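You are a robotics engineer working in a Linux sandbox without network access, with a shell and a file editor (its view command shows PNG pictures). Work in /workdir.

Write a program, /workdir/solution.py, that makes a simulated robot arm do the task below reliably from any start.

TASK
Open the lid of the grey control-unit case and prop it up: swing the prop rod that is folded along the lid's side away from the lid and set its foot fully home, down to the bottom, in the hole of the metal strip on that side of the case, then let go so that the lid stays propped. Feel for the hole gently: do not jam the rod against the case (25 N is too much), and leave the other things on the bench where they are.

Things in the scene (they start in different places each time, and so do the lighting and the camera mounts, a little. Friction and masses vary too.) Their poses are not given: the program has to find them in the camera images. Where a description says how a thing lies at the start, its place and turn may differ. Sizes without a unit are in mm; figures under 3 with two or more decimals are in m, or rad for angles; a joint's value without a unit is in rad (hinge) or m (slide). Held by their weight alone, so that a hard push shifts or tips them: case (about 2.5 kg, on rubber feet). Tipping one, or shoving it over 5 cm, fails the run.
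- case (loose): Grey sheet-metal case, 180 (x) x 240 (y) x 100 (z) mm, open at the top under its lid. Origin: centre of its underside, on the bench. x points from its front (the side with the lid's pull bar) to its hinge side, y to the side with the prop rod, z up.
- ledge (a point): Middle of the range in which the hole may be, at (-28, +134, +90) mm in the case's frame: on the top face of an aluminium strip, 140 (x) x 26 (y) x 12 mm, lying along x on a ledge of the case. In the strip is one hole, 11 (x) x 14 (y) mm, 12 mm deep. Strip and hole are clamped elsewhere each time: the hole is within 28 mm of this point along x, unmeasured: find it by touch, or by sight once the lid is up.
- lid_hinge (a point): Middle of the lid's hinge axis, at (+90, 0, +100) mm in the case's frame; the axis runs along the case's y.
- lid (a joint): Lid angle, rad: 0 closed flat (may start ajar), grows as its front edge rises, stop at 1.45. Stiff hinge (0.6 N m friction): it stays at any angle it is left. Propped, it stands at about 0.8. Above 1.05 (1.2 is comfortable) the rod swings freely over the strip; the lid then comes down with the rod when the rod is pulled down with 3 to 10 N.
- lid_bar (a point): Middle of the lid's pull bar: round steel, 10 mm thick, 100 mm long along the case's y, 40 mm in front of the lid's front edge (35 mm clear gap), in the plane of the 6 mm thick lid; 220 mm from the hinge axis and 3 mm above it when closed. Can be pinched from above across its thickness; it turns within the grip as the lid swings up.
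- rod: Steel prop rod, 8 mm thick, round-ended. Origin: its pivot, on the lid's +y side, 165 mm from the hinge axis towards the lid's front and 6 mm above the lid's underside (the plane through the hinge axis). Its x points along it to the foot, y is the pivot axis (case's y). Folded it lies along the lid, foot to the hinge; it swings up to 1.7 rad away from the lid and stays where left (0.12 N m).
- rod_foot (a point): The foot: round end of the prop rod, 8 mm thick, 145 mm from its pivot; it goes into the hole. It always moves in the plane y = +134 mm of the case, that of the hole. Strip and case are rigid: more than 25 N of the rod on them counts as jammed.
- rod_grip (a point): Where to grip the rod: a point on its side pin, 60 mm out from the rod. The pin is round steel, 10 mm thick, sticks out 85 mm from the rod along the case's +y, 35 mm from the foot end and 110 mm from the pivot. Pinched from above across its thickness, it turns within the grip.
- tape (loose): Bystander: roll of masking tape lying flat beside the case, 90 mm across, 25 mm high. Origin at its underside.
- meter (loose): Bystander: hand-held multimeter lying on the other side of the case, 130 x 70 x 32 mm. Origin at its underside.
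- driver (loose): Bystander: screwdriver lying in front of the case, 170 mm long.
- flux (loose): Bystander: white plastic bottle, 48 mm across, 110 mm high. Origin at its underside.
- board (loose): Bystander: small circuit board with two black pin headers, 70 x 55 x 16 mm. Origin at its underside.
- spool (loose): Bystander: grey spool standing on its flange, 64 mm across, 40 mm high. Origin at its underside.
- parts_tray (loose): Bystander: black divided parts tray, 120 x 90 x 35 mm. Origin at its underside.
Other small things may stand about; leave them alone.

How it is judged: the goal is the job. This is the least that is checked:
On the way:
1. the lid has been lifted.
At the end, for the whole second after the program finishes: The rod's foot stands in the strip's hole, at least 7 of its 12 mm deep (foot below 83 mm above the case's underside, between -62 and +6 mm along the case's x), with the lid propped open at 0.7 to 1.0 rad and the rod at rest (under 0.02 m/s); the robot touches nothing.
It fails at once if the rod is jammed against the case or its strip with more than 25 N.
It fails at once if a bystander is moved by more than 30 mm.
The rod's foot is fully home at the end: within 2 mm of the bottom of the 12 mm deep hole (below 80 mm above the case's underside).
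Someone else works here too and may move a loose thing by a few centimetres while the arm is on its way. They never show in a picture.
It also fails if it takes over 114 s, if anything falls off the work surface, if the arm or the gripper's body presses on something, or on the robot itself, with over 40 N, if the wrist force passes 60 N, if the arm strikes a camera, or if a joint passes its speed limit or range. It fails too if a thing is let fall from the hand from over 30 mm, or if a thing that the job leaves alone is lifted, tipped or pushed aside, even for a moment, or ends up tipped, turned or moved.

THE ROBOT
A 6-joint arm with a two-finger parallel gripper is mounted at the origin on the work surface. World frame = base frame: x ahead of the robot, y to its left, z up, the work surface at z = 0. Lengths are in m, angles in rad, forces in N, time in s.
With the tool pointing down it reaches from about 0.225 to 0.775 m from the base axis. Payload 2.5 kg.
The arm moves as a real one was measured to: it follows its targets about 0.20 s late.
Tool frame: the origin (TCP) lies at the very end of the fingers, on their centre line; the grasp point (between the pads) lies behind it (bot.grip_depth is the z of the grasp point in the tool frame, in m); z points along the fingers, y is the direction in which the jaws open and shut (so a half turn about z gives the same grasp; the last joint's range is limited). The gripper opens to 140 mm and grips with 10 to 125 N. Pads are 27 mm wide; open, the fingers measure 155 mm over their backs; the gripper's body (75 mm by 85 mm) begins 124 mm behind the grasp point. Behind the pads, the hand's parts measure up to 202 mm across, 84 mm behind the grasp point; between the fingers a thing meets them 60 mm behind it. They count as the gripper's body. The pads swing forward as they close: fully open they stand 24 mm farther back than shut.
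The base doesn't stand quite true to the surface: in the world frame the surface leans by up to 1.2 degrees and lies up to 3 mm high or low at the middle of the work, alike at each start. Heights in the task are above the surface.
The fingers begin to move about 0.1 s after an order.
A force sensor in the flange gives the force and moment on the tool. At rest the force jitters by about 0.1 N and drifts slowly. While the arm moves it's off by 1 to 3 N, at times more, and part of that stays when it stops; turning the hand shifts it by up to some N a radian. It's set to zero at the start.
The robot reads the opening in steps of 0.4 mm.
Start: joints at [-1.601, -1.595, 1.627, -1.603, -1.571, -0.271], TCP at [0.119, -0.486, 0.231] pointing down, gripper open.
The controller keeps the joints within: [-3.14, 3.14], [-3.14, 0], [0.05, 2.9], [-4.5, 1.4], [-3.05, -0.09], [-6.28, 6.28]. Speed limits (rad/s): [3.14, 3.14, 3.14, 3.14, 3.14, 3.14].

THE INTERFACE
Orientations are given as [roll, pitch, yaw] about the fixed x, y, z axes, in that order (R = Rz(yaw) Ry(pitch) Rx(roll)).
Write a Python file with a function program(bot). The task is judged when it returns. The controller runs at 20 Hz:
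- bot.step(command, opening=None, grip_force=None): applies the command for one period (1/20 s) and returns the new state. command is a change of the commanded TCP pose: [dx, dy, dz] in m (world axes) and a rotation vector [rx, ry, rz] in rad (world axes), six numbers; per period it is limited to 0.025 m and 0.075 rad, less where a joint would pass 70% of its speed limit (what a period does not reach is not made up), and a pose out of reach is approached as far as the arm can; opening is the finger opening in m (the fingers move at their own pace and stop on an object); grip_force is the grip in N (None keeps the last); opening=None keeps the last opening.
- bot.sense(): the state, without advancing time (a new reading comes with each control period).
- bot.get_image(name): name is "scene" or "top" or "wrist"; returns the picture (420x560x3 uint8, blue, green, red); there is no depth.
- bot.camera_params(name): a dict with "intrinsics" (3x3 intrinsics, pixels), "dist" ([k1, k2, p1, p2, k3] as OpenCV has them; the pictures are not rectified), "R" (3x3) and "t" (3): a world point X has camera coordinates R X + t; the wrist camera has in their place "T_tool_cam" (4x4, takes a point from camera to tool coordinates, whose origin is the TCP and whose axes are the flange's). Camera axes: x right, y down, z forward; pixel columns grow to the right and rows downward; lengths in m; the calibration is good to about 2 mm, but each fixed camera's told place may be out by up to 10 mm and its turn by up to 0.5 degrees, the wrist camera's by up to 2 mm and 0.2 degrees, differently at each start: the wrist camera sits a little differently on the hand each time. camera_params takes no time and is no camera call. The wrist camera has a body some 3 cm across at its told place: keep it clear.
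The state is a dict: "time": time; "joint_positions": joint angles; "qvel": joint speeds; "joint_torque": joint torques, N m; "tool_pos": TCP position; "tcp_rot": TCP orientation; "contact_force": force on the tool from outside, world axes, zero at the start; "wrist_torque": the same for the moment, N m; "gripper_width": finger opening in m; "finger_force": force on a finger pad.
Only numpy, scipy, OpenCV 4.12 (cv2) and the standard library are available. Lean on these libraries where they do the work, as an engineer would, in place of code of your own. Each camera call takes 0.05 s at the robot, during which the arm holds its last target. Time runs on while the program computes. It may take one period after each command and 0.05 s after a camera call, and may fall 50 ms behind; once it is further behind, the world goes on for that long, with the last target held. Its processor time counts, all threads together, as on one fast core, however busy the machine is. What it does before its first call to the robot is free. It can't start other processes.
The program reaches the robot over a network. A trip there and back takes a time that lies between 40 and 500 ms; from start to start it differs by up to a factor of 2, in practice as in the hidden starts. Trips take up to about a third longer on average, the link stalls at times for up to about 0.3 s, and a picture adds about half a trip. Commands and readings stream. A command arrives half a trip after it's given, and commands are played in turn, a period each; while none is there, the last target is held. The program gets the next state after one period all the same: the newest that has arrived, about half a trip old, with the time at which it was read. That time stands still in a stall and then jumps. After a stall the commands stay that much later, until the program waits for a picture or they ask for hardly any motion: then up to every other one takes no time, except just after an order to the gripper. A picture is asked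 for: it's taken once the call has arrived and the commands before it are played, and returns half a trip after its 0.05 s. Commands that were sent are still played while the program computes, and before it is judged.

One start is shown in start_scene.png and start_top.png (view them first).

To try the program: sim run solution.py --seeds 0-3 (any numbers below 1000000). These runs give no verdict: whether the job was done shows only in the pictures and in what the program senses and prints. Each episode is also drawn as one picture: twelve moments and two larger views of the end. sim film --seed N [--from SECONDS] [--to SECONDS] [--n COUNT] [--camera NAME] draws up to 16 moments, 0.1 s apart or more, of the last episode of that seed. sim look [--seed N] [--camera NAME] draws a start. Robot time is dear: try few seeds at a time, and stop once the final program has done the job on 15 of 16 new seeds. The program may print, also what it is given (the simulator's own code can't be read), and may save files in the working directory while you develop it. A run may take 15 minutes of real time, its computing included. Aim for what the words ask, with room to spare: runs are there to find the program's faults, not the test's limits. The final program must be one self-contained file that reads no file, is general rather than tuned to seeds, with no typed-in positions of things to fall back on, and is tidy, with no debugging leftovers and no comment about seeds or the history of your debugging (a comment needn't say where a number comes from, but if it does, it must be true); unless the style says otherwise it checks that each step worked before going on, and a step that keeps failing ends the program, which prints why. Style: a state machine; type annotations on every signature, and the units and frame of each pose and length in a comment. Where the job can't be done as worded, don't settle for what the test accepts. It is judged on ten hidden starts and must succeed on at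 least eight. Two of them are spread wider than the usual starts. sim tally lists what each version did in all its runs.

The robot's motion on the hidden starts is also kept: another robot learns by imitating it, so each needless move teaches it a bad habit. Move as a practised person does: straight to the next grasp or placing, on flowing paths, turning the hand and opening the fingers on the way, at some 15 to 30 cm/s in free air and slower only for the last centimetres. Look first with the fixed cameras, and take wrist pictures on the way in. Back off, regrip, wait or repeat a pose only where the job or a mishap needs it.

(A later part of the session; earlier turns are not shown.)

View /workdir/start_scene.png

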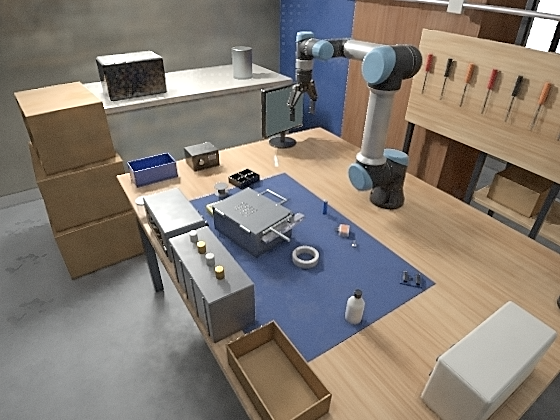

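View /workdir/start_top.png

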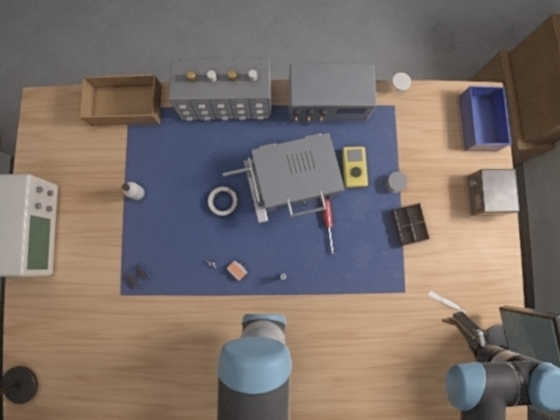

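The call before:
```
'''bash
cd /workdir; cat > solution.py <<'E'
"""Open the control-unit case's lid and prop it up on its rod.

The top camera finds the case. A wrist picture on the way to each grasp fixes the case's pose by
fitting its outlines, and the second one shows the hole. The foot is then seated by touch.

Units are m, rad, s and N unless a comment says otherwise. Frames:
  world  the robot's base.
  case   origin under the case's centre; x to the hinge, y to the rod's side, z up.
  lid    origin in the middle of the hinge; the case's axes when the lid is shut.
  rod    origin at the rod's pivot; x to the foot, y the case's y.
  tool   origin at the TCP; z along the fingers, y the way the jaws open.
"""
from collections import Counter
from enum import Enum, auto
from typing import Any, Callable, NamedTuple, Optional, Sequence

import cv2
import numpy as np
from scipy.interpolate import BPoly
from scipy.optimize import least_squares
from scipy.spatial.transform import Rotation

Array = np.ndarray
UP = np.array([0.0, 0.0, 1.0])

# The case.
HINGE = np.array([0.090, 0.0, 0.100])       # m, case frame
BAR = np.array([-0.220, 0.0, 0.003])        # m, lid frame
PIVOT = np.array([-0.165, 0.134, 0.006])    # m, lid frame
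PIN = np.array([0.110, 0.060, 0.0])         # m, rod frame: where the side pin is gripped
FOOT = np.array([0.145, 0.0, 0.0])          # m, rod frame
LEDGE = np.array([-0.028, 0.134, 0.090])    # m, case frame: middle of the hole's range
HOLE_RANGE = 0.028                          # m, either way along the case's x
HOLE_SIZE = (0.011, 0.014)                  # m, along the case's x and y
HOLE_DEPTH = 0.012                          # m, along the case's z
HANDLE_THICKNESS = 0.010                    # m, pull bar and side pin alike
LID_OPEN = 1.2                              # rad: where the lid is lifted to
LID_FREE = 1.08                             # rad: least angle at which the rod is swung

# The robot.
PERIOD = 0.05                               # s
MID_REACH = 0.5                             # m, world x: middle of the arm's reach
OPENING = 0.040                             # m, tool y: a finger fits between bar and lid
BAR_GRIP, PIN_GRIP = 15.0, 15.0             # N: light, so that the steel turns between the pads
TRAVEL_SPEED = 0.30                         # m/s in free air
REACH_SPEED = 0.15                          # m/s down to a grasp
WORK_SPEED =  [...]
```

View /workdir/m1.png

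```text
seed 1: ran (23.42 s, 0.42 s of it while the program computed)
  peaks (forces smoothed over 0.04 s; joint_speed as a share of its limit): {'wrist_N': 20.67, 'joint_speed': 0.25}
  printed:
    4.1 sideways_error -0.0026000000000000003
    4.2 refine [0.6263 0.0522 0.0002 0.002  0.0003 0.2248 0.0551 0.    ]
    11.4 sideways_error -0.0024000000000000002
    11.5 refine [ 0.6264  0.0531 -0.      0.0016 -0.0001  0.228   1.1694  0.0491]
    11.5 find_hole [-0.0387  0.134   0.09  ]
    [ 14.6 -38.7  -3.7 -18.    0.    0.    3.    0.7   0.3]
    [ 14.6 -38.7  -3.5 -17.8  -0.4   0.6   3.6  -0.    0.4]
    [ 14.7 -38.7  -3.2 -17.6   0.2   0.5   4.   -0.5   0.8]
    [ 14.7 -38.7  -3.  -17.3   0.4   0.6   4.1  -1.2   1.1]
    [ 14.7 -38.7  -2.7 -17.    0.1   0.7   3.6  -1.1   1.3]
    [ 14.8 -38.7  -2.5 -16.1  -0.4   0.8   3.7  -1.5   1.2]
    [ 14.8 -38.7  -2.2 -14.5  -0.4   0.5   3.9  -1.8   0.6]
    [ 14.9 -38.7  -2.  -12.3   0.   -0.1   3.7  -1.7   0.8]
    [ 15.  -38.7  -1.7  -9.9  -0.1  -0.    3.8  -2.2   0.9]
    [ 15.  -38.7  -1.5  -6.6  -0.1   0.    3.7  -2.3   0.6]
    [ 15.1 -38.7  -1.2  -5.5  -0.1  -0.3   3.6  -2.4   0.9]
    [ 15.1 -38.7  -1.   -4.9  -0.2  -0.1   3.4  -2.5   1.2]
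    [ 15.2 -38.7  -0.7  -4.4  -0.4   0.2   3.3  -2.4   0.9]
    [ 15.2 -38.7  -0.5  -3.9  -0.4  -0.1   3.2  -2.1   0.7]
    [ 15.3 -38.7  -0.2  -3.5  -0.3  -0.2   3.1  -1.9   0.6]
    [ 15.3 -38.7   0.   -3.2  -0.2  -0.3   3.2  -2.1   0.5]
    [ 15.4 -38.7   0.3  -2.9  -0.1  -0.3   3.4  -2.2   0.7]
    [ 15.4 -38.7   0.5  -2.8   0.    0.    3.5  -2.2   1. ]
    [ 15.5 -38.7   0.8  -2.5   0.1   0.2   3.4  -2.3   1.1]
    [ 15.5 -38.7   1.   -2.2  -0.    0.3   3.4  -2.2   1.2]
    [ 15.5 -38.7   1.3  -2.   -0.1   0.4   3.2  -2.1   1.1]
    [ 15.6 -38.7   1.5  -1.9  -0.1   0.3   3.   -2.3   1. ]
    [ 15.7 -38.7   1.8  -1.4  -0.3  -0.1   2.8  -2.2   1. ]
    [ 15.7 -38.7   2.   -1.1  -0.5  -0.1   2.9  -2.    1.1]
    [ 15.8 -38.7   2.3  -1.   -0.4   0.1   2.9  -1.9   1.1]
    [ 15.8 -38.7   2.5  -0.7  -0.3   0.1   2.7  -1.8   1.1]
    [ 15.9 -38.7   2.8  -0.4  -0.5   0.1   2.5  -2.    1.3]
    [ 15.9 -38.7   3.   -0.2  -0.8   0.2   2.5  -2.3   1.6]
    [ 16.  -38.7   3.3   0.1  -0.9   0.5   2.5  -2.4   1.7]
    [ 16.  -38.7   3.5   0.4  -1.    0.6   2.3  -2.4   1.9]
    [ 16.1 -38.7   3.8   0.5  -1.2   0.7   2.2  -2.5   1.8]
    [ 16.1 -38.7   4.    0.7  -1.3   0.6   2.   -2.9   1.8]
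    [ 16.2 -38.8   4.3   1.   -1.5   0.6   2.1  -2.9   2.1]
    [ 16.2 -38.8   4.5   1.4  -1.5   0.9   2.1  -2.4   2.3]
    [ 16.3 -38.8   4.8   1.6  -1.5   1.1   2.   -2.3   2.5]
    [ 16.3 -38.8   5.    1.7  -1.5   1.2   2.1  -2.3   2.3]
    [ 16.4 -38.8   5.3   1.9  -1.4   1.1   2.1  -2.3   2.2]
    [ 16.4 -38.8   5.5   2.2  -1.4   1.    2.1  -2.5   2.4]
    [ 16.5 -38.8   5.8   2.6  -1.5   1.2   1.9  -2.5   2.6]
    [ 16.5 -38.8   6.    2.8  -1.7   1.4   1.7  -2.4   2.7]
    [ 16.6 -38.8   6.3   3.1  -1.9   1.4   1.8  -2.4   2.6]
    [ 16.6 -38.8   6.5   3.3  -1.8   1.4   1.9  -2.3   2.7]
    [ 16.7 -38.8   6.8   3.5  -1.6   1.4   1.7  -2.4   2.7]
    [ 16.7 -38.8   7.    3.7  -1.8   1.5   1.7  -2.3   2.9]
    [ 16.8 -38.8   7.3   4.1  -1.8   1.7   1.7  -2.3   3. ]
    [ 16.8 -38.8   7.5   4.3  -1.8   1.8   1.5  -2.6   2.8]
    [ 16.9 -38.8   7.8   4.5  -2.1   1.5   1.5  -2.6   2.7]
    [ 16.9 -38.8   8.    4.7  -2.1   1.4   1.6  -2.5   2.8]
    [ 17.  -38.8   8.3   5.   -2.    1.5   1.5  -2.7   3.1]
    [ 17.  -38.8   8.5   5.3  -2.1   1.8   1.6  -2.9   3.3]
    [ 17.1 -38.8   8.8   5.5  -2.1   2.    1.6  -2.9   3.1]
    [ 17.1 -38.8   9.    5.8  -2.1   1.8   1.4  -2.7   3. ]
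    [ 17.2 -38.8   9.3   6.   -2.2   1.7   1.3  -2.4   3.1]
    [ 17.2 -38.8   9.5   6.2  -2.3   1.9   1.4  -2.3   3.3]
    [ 17.3 -38.8   9.8   6.5  -2.2   2.    1.3  -2.5   3.6]
    [ 17.3 -38.8  10.    6.7  -2.3   2.3   1.1  -2.5   3.5]
    [ 17.4 -38.8  10.3   6.8  -2.5   2.2   1.3  -2.5   2.9]
    [ 17.4 -38.9  10.5   7.1  -2.3   1.7   1.5  -2.5   2.7]
    [ 17.4 -38.9  10.8   7.2  -2.1   1.4   1.3  -2.6   2.8]
    [ 17.5 -38.9  11.    7.4  -2.2   1.6   1.4  -2.8   3.3]
    [ 17.5 -38.9  11.3   7.6  -2.3   2.    1.4  -2.6   3.6]
    [ 17.6 -38.9  11.5   8.   -2.3   2.3   1.3  -2.5   3.5]
    [ 17.6 -38.9  11.8   8.3  -2.3   2.3   1.1  -2.5   3.6]
    [ 17.7 -38.9  12.    8.4  -2.5   2.3   0.8  -2.6   3.4]
    [ 17.7 -38.9  12.3   8.6  -2.8   2.1   1.   -2.6   3.2]
    [ 17.8 -38.9  12.5   8.8  -2.6   1.9   1.   -2.5   3.3]
    [ 17.9 -38.9  12.8   9.4  -2.6   2.1   1.   -2.6   3.7]
    [ 17.9 -38.9  13.    9.7  -2.7   2.4   1.   -2.7   3.9]
    [ 18.  -39.   13.3   9.9  -2.7   2.7   0.8  -2.7   4. ]
    [ 18.  -39.   13.5  10.2  -2.9   2.7   0.7  -2.7   3.9]
    [ 18.1 -39.   13.8  10.4  -2.9   2.6   1.   -2.7   3.7]
    [ 18.1 -39.   14.   10.7  -2.6   2.4   1.1  -2.8   3.6]
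    [ 18.2 -39.   14.3  11.   -2.5   2.4   1.1  -2.9   3.9]
    [ 18.2 -39.   14.5  11.3  -2.6   2.7   1.1  -3.1   4.2]
    [ 18.3 -39.   14.8  11.5  -2.6   2.9   1.1  -3.2   3.9]
    [ 18.3 -39.   15.   11.8  -2.7   2.7   1.1  -3.3   3.7]
    [ 18.4 -39.1  15.3  12.   -2.7   2.4   0.9  -3.1   4. ]
    [ 18.4 -39.1  15.5  12.2  -2.8   2.7   0.6  -2.9   4.3]
    [ 18.5 -39.1  15.7  12.5  -3.1   3.    0.2  -2.8   4. ]
    [ 18.5 -39.1  16.   12.8  -3.5   2.7   0.2  -2.8   3.8]
    [ 18.6 -39.1  16.2  12.9  -3.4   2.5   0.7  -3.2   3.6]
    [ 18.6 -39.1  16.5  13.1  -3.    2.4   0.8  -3.1   3.3]
    [ 18.6 -39.2  16.7  13.4  -2.8   2.1   1.1  -2.8   3.5]
    [ 18.7 -39.2  17.   13.5  -2.5   2.2   1.2  -3.    3.7]
    [ 18.7 -39.2  17.2  13.7  -2.5   2.5   1.1  -3.5   3.7]
    [ 18.8 -39.2  17.5  14.   -2.6   2.5   0.9  -3.6   3.5]
    [ 18.9 -39.2  17.7  14.4  -2.8   2.3   0.9  -3.5   3.8]
    [ 18.9 -39.2  18.   14.6  -2.8   2.6   0.9  -3.6   3.9]
    [ 19.  -39.2  18.2  14.9  -2.9   2.7   1.   -3.6   3.6]
    [ 19.  -39.2  18.5  15.2  -2.8   2.4   1.2  -3.5   3.4]
    [ 19.  -39.2  18.7  15.2  -2.6   2.3   0.9  -3.5   3.6]
    [ 19.1 -39.3  19.   15.5  -2.8   2.5   1.   -3.7   3.7]
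    [ 19.2 -39.3  19.2  15.7  -2.8   2.6   0.7  -3.8   5.3]
    [ 19.2 -39.3  19.4  16.   -3.2   4.1   0.4  -3.8   7.5]
    [ 19.3 -39.3  19.4  16.2  -3.7   6.2   0.4  -3.7   8.5]
    [ 19.3 -39.3  19.3  16.3  -3.7   7.2   0.2  -3.7   9.6]
    [ 19.4 -39.4  19.1  16.5  -4.    8.3  -0.1  -3.9  11.2]
    [ 19.4 -39.4  18.8  16.6  -4.5   9.9  -0.3  -3.9  12.8]
    [ 19.4 -39.4  18.6  16.7  -4.8  11.5  -0.5  -4.1  14.1]
    [ 19.5 -39.5  18.3  16.8  -5.2  12.7  -1.   -4.1  15.4]
    [ 19.6 -39.5  18.1  16.9  -5.8  14.   -1.4  -4.1  17.2]
    [ 19.6 -39.6  17.8  17.1  -6.4  15.7  -1.8  -4.4  18.9]
    21.9 sideways_error -0.0022
    21.9 refine [ 0.6264  0.0525 -0.0001  0.0015 -0.0003  0.2283  0.7822  0.9012]
    foot [-0.0391  0.134   0.0765] [-0.0387  0.134   0.09  ]
    key 36603
seed 1 drawn, picture: /workdir/pics/film_34_1.png
1 run
[[  5.  500.1  23.1  96.7 499.7  24.4 159.3   0.   -0.3   0.7  40.1   0. ]
 [  5.2 500.1  23.1  96.5 500.2  23.6 141.7   0.3  -0.3   0.6  40.1   0. ]
 [  5.2 500.1  23.1  96.5 500.2  23.3 129.8  -0.1   0.9  -0.9  40.1   0. ]
 [  5.4 500.1  23.1  96.5 500.4  23.1 116.9   0.1  -1.    0.2  40.1   0. ]
 [  5.5 500.1  23.1  96.5 500.2  23.1 106.5   0.2   0.1  -0.4  40.1   0. ]
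 [  5.6 500.1  23.1  96.5 500.1  23.1 100.6   1.1   0.1   0.3  40.1   0. ]
 [  5.6 500.1  23.1  96.5 500.1  23.1  98.4   0.2   0.3  -0.2  40.1   0. ]
 [  5.8 500.1  23.1  96.5 500.1  23.1  97.1  -0.2   0.3   0.4  40.1   0. ]
 [  5.8 500.1  23.1  96.5 500.1  23.1  96.8  -0.   -0.1   0.6  40.1   0. ]
 [  5.9 500.1  23.1  96.5 500.1  23.1  96.6  -0.1  -0.    0.3  30.    0. ]
 [  6.  500.1  23.1  96.5 500.1  23.1  96.6  -0.1   0.1   1.    8.9  18.3]
 [  6.2 500.3  23.1  98.4 500.1  23.1  96.6  -0.4   0.2   1.2   8.9  18.3]
 [  6.3 501.2  23.3 107.8 500.1  23.1  96.6  -0.6   0.3   1.    8.9  18.3]
 [  6.4 503.   23.7 120.4 500.1  23.1  96.6  -0.2   0.3   1.2   8.9  18.3]
 [  6.4 505.6  24.3 132.9 500.1  23.1  96.6   0.    0.3   0.3   8.9  18.3]
 [  6.5 508.8  25.  145.2 500.1  23.2  97.4   2.4   0.4  -5.2   8.9  17.9]
 [  6.7 512.8  25.9 157.2 500.5  23.3 102.3   1.7  -0.1  -5.8   8.9  17.9]
 [  6.7 517.5  26.9 169.  501.2  23.5 108.6  -0.   -1.3  -5.5   8.9  17.8]
 [  6.8 522.8  28.1 180.5 502.7  23.8 118.6  -2.6   0.6  -7.5   8.9  17.8]
 [  6.9 528.7  29.4 191.7 505.1  24.4 131.   -4.9   0.9  -4.4   8.9  17.7]
 [  7.  535.2  30.9 202.6 508.1  25.  142.9  -6.1   0.6  -4.3   8.9  17.7]
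 [  7.1 542.3  32.5 213.  511.4  25.8 153.8 -10.1   1.3  -1.7   8.9  17.8]
 [  7.3 550.   34.3 223.  517.   27.1 168.5 -10.4  -0.9  -2.    8.9  17.7]
 [  7.3 558.2  36.2 232.6 521.4  28.  178.1 -11.4  -0.3  -0.9   8.9  17.7]
 [  7.5 566.9  38.2 241.7 528.3  29.6 191.3 -10.5  -0.4   1.2   8.9  17.7]
 [  7.5 576.1  40.3 250.2 534.3  30.9 201.3 -12.1  -1.1   0.8   8.9  17.7]
 [  7.6 585.7  42.5 258.2 540.1  32.2 210.1 -12.4  -0.4   1.9   8.9  17.7]
 [  7.8 595.8  44.9 265.6 549.   34.3 222.  -12.4  -1.2   4.    8.9  17.6]
 [  7.8 606.3  47.3 272.5 556.4  36.  230.9 -13.    2.1   4.1   8.9  17.6]
 [  7.9 617.1  49.8 278.6 562.1  37.4 237.1 -12.4   0.6   4.7   8.9  17.6]
 [  8.  628.3  52.4 284.2 574.2  40.2 248.9 -13.4   1.6   4.7   8.9  17.6]
 [  8.1 636.8  54.4 287.9 583.9  42.5 257.1 -11.9   2.2   7.1   8.9  17.6]
 [  8.2 638.4  54.9 288.7 593.9  44.8 264.7 -12.8   2.7   7.    8.9  17.6]
 [  8.3 638.4  54.9 288.7 603.5  47.1 271.2 -12.5   2.3   8.9   8.9  17.6]
 [  8.4 638.4  54.9 288.7 616.1  50.  278.8 -11.2   3.    9.8   8.9  17.6]
 [  8.5 638.4  54.9 288.7 624.4  52.  283.1 -12.6   3.1  11.7   8.9  17.7]
 [  8.7 638.4  54.9 288.7 632.8  54.  287.2 -12.1   2.6  13.5   8.9  17.9]
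 [  8.8 638.4  54.9 288.7 635.6  54.7 288.8 -11.    2.3  15.2   8.9  18. ]
 [  8.8 638.4  54.9 288.7 636.8  55.  289.6 -10.6   2.   12.6   8.9  17.8]
 [  8.9 638.4  54.9 288.7 637.4  55.1 289.9 -12.1   2.   15.9   8.9  18.1]
 [  9.1 638.4  54.9 288.7 638.   55.1 289.2  -0.3  -0.4  -0.9  23.    0. ]
 [  9.1 638.4  54.9 289.6 638.3  54.9 288.8  -0.2  -0.1   0.   39.7   0. ]
 [  9.2 638.3  55.9 295.8 638.4  54.9 288.7   0.1  -0.1   0.2  40.1   0. ]
 [  9.3 637.2  63.4 308.5 638.4  54.9 288.7  -0.3   0.    0.1  40.1   0. ]
 [  9.4 634.6  83.3 320.5 638.4  54.9 288.7  -0.1   0.    0.6  40.1   0. ]
 [  9.6 630.8 111.4 326.1 638.3  55.  289.6   0.3   0.3   0.   40.1   0. ]
 [  9.7 626.8 141.  324.8 638.2  55.9 293.5   0.   -1.1  -0.8  40.1   0. ]
 [  9.8 622.9 169.7 317.4 637.7  61.  302.1   0.4  -1.6   0.1  40.1   0. ]
 [  9.8 619.3 196.2 303.9 637.5  62.6 303.8  -0.4  -1.9   0.4  40.1   0. ]
 [  9.9 616.3 218.7 284.5 635.8  77.4 313.9   0.6  -1.6   1.4  40.1   0. ]
 [ 10.  614.1 235.1 259.8 631.4 113.  322.4   0.7  -0.9   0.7  40.1   0. ]
 [ 10.2 612.9 244.  234.5 626.6 149.5 319.4  -0.8  -0.3   1.9  40.1   0. ]
 [ 10.2 612.5 247.  215.3 624.  169.2 313.6   0.5  -0.3   3.7  40.1   0. ]
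 [ 10.3 612.4 247.5 204.9 620.8 191.4 303.1   1.3  -0.9   0.3  40.1   0. ]
 [ 10.4 612.4 247.6 201.9 618.5 210.  288.7   0.1   0.2   2.8  40.1   0. ]
 [ 10.6 612.4 247.6 201.8 615.9 229.3 262.7  -0.2  -0.7  -1.   40.1   0. ]
 [ 10.6 612.4 247.6 201.8 615.  235.6 249.6   1.2   0.5  -0.8  40.1   0. ]
 [ 10.8 612.4 247.6 201.8 613.4 243.7 223.8  -0.1   1.   -1.5  40.1   0. ]
 [ 10.8 612.4 247.6 201.8 612.9 245.8 213.3  -1.    1.6  -0.2  40.1   0. ]
 [ 10.9 612.4 247.6 201.8 612.5 246.9 206.5  -0.    0.2   0.2  40.1   0. ]
 [ 11.6 612.5 247.6 201.8 612.4 247.6 201.8   0.4  -0.3   0.3  40.1   0. ]
 [ 11.7 617.  248.8 200.9 612.4 247.6 201.8   0.3  -0.4   0.1  40.1   0. ]
 [ 11.8 628.3 251.8 197.6 612.4 247.6 201.8   0.2  -0.3   0.2  40.1   0. ]
 [ 11.8 640.1 254.9 190.2 612.4 247.6 201.8   0.3  -0.3   0.4  40.1   0. ]
 [ 12.  646.8 256.7 177.9 612.7 247.7 201.8   0.2  -0.7   0.5  40.1   0. ]
 [ 12.1 649.1 257.3 163.8 616.4 248.7 201.1   0.1  -0.1  -0.2  40.1   0. ]
 [ 12.2 649.7 257.4 149.5 623.  250.4 199.2  -1.5   0.8   1.4  40.1   0. ]
 [ 12.3 649.8 257.5 137.3 632.2 252.8 194.4   0.4  -0.1   1.4  40.1   0. ]
 [ 12.4 649.8 257.5 132.7 640.3 254.9 185.5   1.1  -0.5   0.8  40.1   0. ]
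 [ 12.5 649.8 257.5 132.5 645.4 256.3 173.6  -0.6   0.2   1.6  40.1   0. ]
 [ 12.6 649.8 257.5 132.5 648.1 257.  160.3   1.    1.5   0.5  40.1   0. ]
 [ 12.7 649.8 257.5 132.5 649.1 257.3 148.7  -0.2  -0.1   0.7  40.1   0. ]
 [ 12.8 649.8 257.5 132.5 649.4 257.4 140.8  -0.8  -0.6   0.4  40.1   0. ]
 [ 12.9 649.8 257.5 132.5 649.6 257.4 135.4   0.5   0.1   0.2  40.1   0. ]
 [ 13.  649.8 257.5 132.5 649.7 257.4 133.5   0.6  -0.3   0.5  40.1   0. ]
 [ 13.1 649.8 257.5 132.5 649.7 257.5 132.9   0.3   0.5   0.3  40.1   0. ]
 [ 13.2 649.8 257.5 132.5 649.8 257.5 132.6   0.1   0.1   0.6  40.1   0. ]
 [ 13.3 649.8 257.5 132.5 649.8 257.5 132.5   0.2   0.2   0.6  34.2   0. ]
 [ 13.3 649.8 257.5 132.5 649.8 257.5 132.5   0.2   0.    0.7  28.    0. ]
 [ 13.5 649.8 257.5 132.5 649.7 257.5 132.6  -0.7  -0.    1.8   8.9  18.1]
 [ 13.6 648.1 257.1 131.9 649.7 257.4 132.6  -1.   -0.    1.9   8.9  18.1]
 [ 13.7 639.1 255.  129.1 649.7 257.5 132.6  -0.7  -0.    2.    8.9  18.1]
 [ 13.8 627.  252.2 126.3 649.7 257.5 132.6  -0.6   0.1   1.7   8.9  18.1]
 [ 13.9 614.6 249.3 124.6 649.7 257.5 132.6  -0.6  -0.3   2.1   8.9  18.1]
 [ 14.  602.2 246.4 123.7 649.4 257.3 132.5   1.2   0.8   2.6   8.9  18.2]
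 [ 14.1 589.8 243.6 123.1 645.9 256.5 131.3   3.6   0.8   1.5   8.9  18.1]
 [ 14.2 577.4 240.7 122.5 638.8 254.8 129.2   5.2   1.4  -1.4   8.9  17.9]
 [ 14.3 565.1 237.8 120.6 630.3 252.8 127.2   3.5  -0.5  -1.1   8.9  18. ]
 [ 14.3 555.  235.5 114.7 622.9 251.1 126.    2.9   1.   -2.1   8.9  18. ]
 [ 14.4 552.8 235.  109.7 611.1 248.3 124.8   3.8   0.1  -0.3   8.9  18.5]
 [ 14.6 552.7 235.  109.3 594.1 244.3 124.    3.3  -0.    1.    8.9  18.8]
 [ 14.7 552.5 234.9 108.8 582.7 241.6 123.2   4.1  -0.9   1.6   8.9  18.9]
 [ 14.7 552.4 234.9 108.3 573.7 239.5 121.7   3.2  -0.8   2.2   8.9  19. ]
 [ 14.8 552.3 234.9 107.9 563.5 237.1 117.7   3.6  -1.3   1.1   8.9  18.9]
 [ 15.  552.2 234.9 107.4 555.9 235.3 112.1   3.9  -2.3   1.4   8.9  19. ]
 [ 15.1 552.  234.8 106.9 554.2 234.9 110.4   3.6  -2.5   1.9   8.9  19. ]
 [ 15.2 551.9 234.8 106.4 553.4 234.7 109.5   3.4  -2.2   1.2   8.9  19. ]
 [ 15.3 551.8 234.8 106.  553.1 234.6 108.8   3.2  -1.8   1.1   8.9  19. ]
 [ 15.4 551.7 234.7 105.5 552.9 234.6 108.4   3.5  -2.1   1.6   8.9  19. ]
 [ 15.5 551.5 234.7 105.  552.7 234.5 107.8   3.4  -2.3   1.9   8.9  19. ]
 [ 15.5 551.4 234.7 104.5 552.6 234.5 107.5   3.2  -1.9   1.7   8.9  19. ]
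 [ 15.7 551.3 234.7 104.1 552.5 234.5 106.8   2.8  -1.8   1.7   8.9  19. ]
 [ 15.8 551.2 234.6 103.6 552.4 234.4 106.4   2.9  -1.6   1.8   8.9  19. ]
 [ 15.9 551.1 234.6 103.1 552.2 234.4 105.9   2.4  -2.2   2.1   8.9  19. ]
 [ 16.  550.9 234.6 102.6 552.1 234.4 105.4   2.3  -2.4   2.4   8.9  19.1]
 [ 16.1 550.8 234.6 102.2 552.  234.4 105.1   2.2  -2.6   2.3   8.9  19.1]
 [ 16.2 550.7 234.5 101.7 551.8 234.3 104.4   2.3  -2.5   2.8   8.9  19.1]
 [ 16.3 550.6 234.5 101.2 551.8 234.3 104.1   2.2  -2.3   3.1   8.9  19.1]
 [ 16.4 550.5 234.5 100.7 551.6 234.3 103.7   2.1  -2.3   2.8   8.9  19.1]
 [ 16.5 550.3 234.4 100.2 551.5 234.2 103.    1.8  -2.3   3.3   8.9  19.1]
 [ 16.6 550.2 234.4  99.8 551.3 234.2 102.6   2.   -2.3   3.2   8.9  19.1]
 [ 16.7 550.1 234.4  99.3 551.3 234.2 102.2   1.6  -2.4   3.4   8.9  19.1]
 [ 16.8 550.  234.4  98.8 551.1 234.1 101.6   1.6  -2.4   3.6   8.9  19.1]
 [ 16.9 549.9 234.3  98.3 551.  234.1 101.2   1.6  -2.4   3.4   8.9  19.1]
 [ 17.  549.7 234.3  97.8 550.9 234.1 100.7   1.4  -2.7   4.    8.9  19.1]
 [ 17.1 549.6 234.3  97.3 550.8 234.1 100.2   1.5  -2.7   3.6   8.9  19.1]
 [ 17.2 549.5 234.3  96.9 550.6 234.   99.8   1.3  -2.1   3.9   8.9  19.2]
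 [ 17.3 549.3 234.2  96.4 550.5 234.   99.3   1.1  -2.4   4.4   8.9  19.2]
 [ 17.4 549.2 234.2  95.9 550.4 234.   99.    1.5  -2.5   3.3   8.9  19.2]
 [ 17.4 549.1 234.2  95.4 550.4 234.   98.7   1.2  -2.6   3.6   8.9  19.2]
 [ 17.5 549.  234.1  94.9 550.2 233.9  98.1   1.2  -2.4   4.2   8.9  19.2]
 [ 17.6 548.8 234.1  94.4 550.1 233.9  97.7   0.8  -2.4   4.3   8.9  19.2]
 [ 17.7 548.7 234.1  94.  550.  233.9  97.3   1.2  -2.3   3.9   8.9  19.2]
 [ 17.9 548.6 234.1  93.5 549.8 233.8  96.5   1.1  -2.7   4.6   8.9  19.2]
 [ 18.  548.5 234.   93.  549.6 233.8  96.    0.7  -2.6   4.7   8.9  19.2]
 [ 18.1 548.3 234.   92.5 549.5 233.8  95.4   1.3  -2.7   4.2   8.9  19.2]
 [ 18.2 548.2 234.   92.  549.4 233.7  94.9   1.2  -3.    4.8   8.9  19.2]
 [ 18.3 548.1 233.9  91.5 549.2 233.7  94.4   1.1  -3.2   4.3   8.9  19.2]
 [ 18.4 547.9 233.9  91.  549.1 233.7  94.    0.7  -2.7   4.9   8.9  19.2]
 [ 18.5 547.8 233.9  90.5 548.9 233.6  93.5  -0.2  -2.6   4.2   8.9  19.2]
 [ 18.6 547.7 233.8  90.1 548.9 233.6  93.1   0.7  -3.3   4.    8.9  19.2]
 [ 18.6 547.5 233.8  89.6 548.8 233.6  92.8   1.2  -2.7   4.2   8.9  19.2]
 [ 18.7 547.4 233.8  89.1 548.6 233.6  92.3   1.1  -3.7   4.2   8.9  19.2]
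 [ 18.9 547.3 233.8  88.6 548.5 233.5  91.6   1.1  -3.4   4.7   8.9  19.3]
 [ 19.  547.1 233.7  88.1 548.3 233.5  91.1   1.3  -3.5   4.    8.9  19.3]
 [ 19.  547.  233.7  87.6 548.2 233.5  90.8   0.9  -3.4   4.4   8.9  19.3]
 [ 19.2 546.9 233.7  87.1 548.2 233.4  90.3   0.4  -3.6   7.5   8.9  19.5]
 [ 19.3 546.8 233.7  87.  548.1 233.4  90.    0.5  -3.4   9.4   8.9  19.8]
 [ 19.4 546.9 233.7  87.3 548.2 233.4  89.7  -0.2  -3.8  12.7   8.9  20. ]
 [ 19.4 546.9 233.7  87.7 548.2 233.4  89.6  -0.6  -4.2  15.2   8.9  20.2]
 [ 19.6 547.  233.7  88.2 548.1 233.4  89.2  -1.5  -4.2  18.8   8.9  20.6]
 [ 19.7 547.  233.7  88.5 548.2 233.4  89.1  -2.5  -4.   20.6   8.9  20.7]
 [ 19.8 547.  233.7  88.5 548.1 233.4  89.1  -1.8  -4.   19.8   8.9  20.7]
 [ 19.9 547.  233.7  88.5 548.1 233.4  89.2  -1.3  -3.9  18.2   8.9  20.5]
 [ 20.  547.  233.7  88.5 548.  233.4  89.4  -0.   -3.3  13.7   8.9  20.1]
 [ 20.  547.  233.7  88.5 547.8 233.5  89.3  -0.3  -0.3   0.5  12.8   0. ]
 [ 20.2 547.  233.7  88.6 547.  233.7  88.4  -0.1   0.4   0.2  39.7   0. ]
 [ 20.3 547.  233.7  93.7 547.  233.7  88.4   0.2   0.4  -0.1  40.1   0. ]
 [ 20.4 547.  233.7 106.4 547.  233.7  88.5   0.4   0.2   0.4  40.1   0. ]
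 [ 20.5 547.  233.7 121.1 547.  233.7  88.5   0.1   0.5  -0.1  40.1   0. ]
 [ 20.6 547.  233.7 135.8 546.9 233.7  88.9   0.2  -0.5  -0.1  40.1   0. ]
 [ 20.7 547.  233.7 150.5 546.8 233.6  92.1  -0.3  -0.3  -0.3  40.1   0. ]
 [ 20.8 547.  233.7 163.3 546.9 233.7 100.3  -0.2   0.6   0.   40.1   0. ]
 [ 20.8 547.  233.7 168.3 546.9 233.7 102.2  -0.5  -0.4  -1.   40.1   0. ]
 [ 20.9 547.  233.7 168.5 547.1 233.7 114.5  -1.3  -0.8  -1.1  40.1   0. ]
 [ 21.1 547.  233.7 168.5 547.3 233.7 136.6  -0.2  -0.3   0.1  40.1   0. ]
 [ 21.2 547.  233.7 168.5 547.4 233.8 153.2  -0.2   0.6  -0.8  40.1   0. ]
 [ 21.2 547.  233.7 168.5 547.4 233.8 158.9  -0.4  -0.2  -0.7  40.1   0. ]
 [ 21.4 547.  233.7 168.5 547.2 233.7 164.6  -0.4   0.1  -0.1  40.1   0. ]]
['d/r36603.pkl']
```

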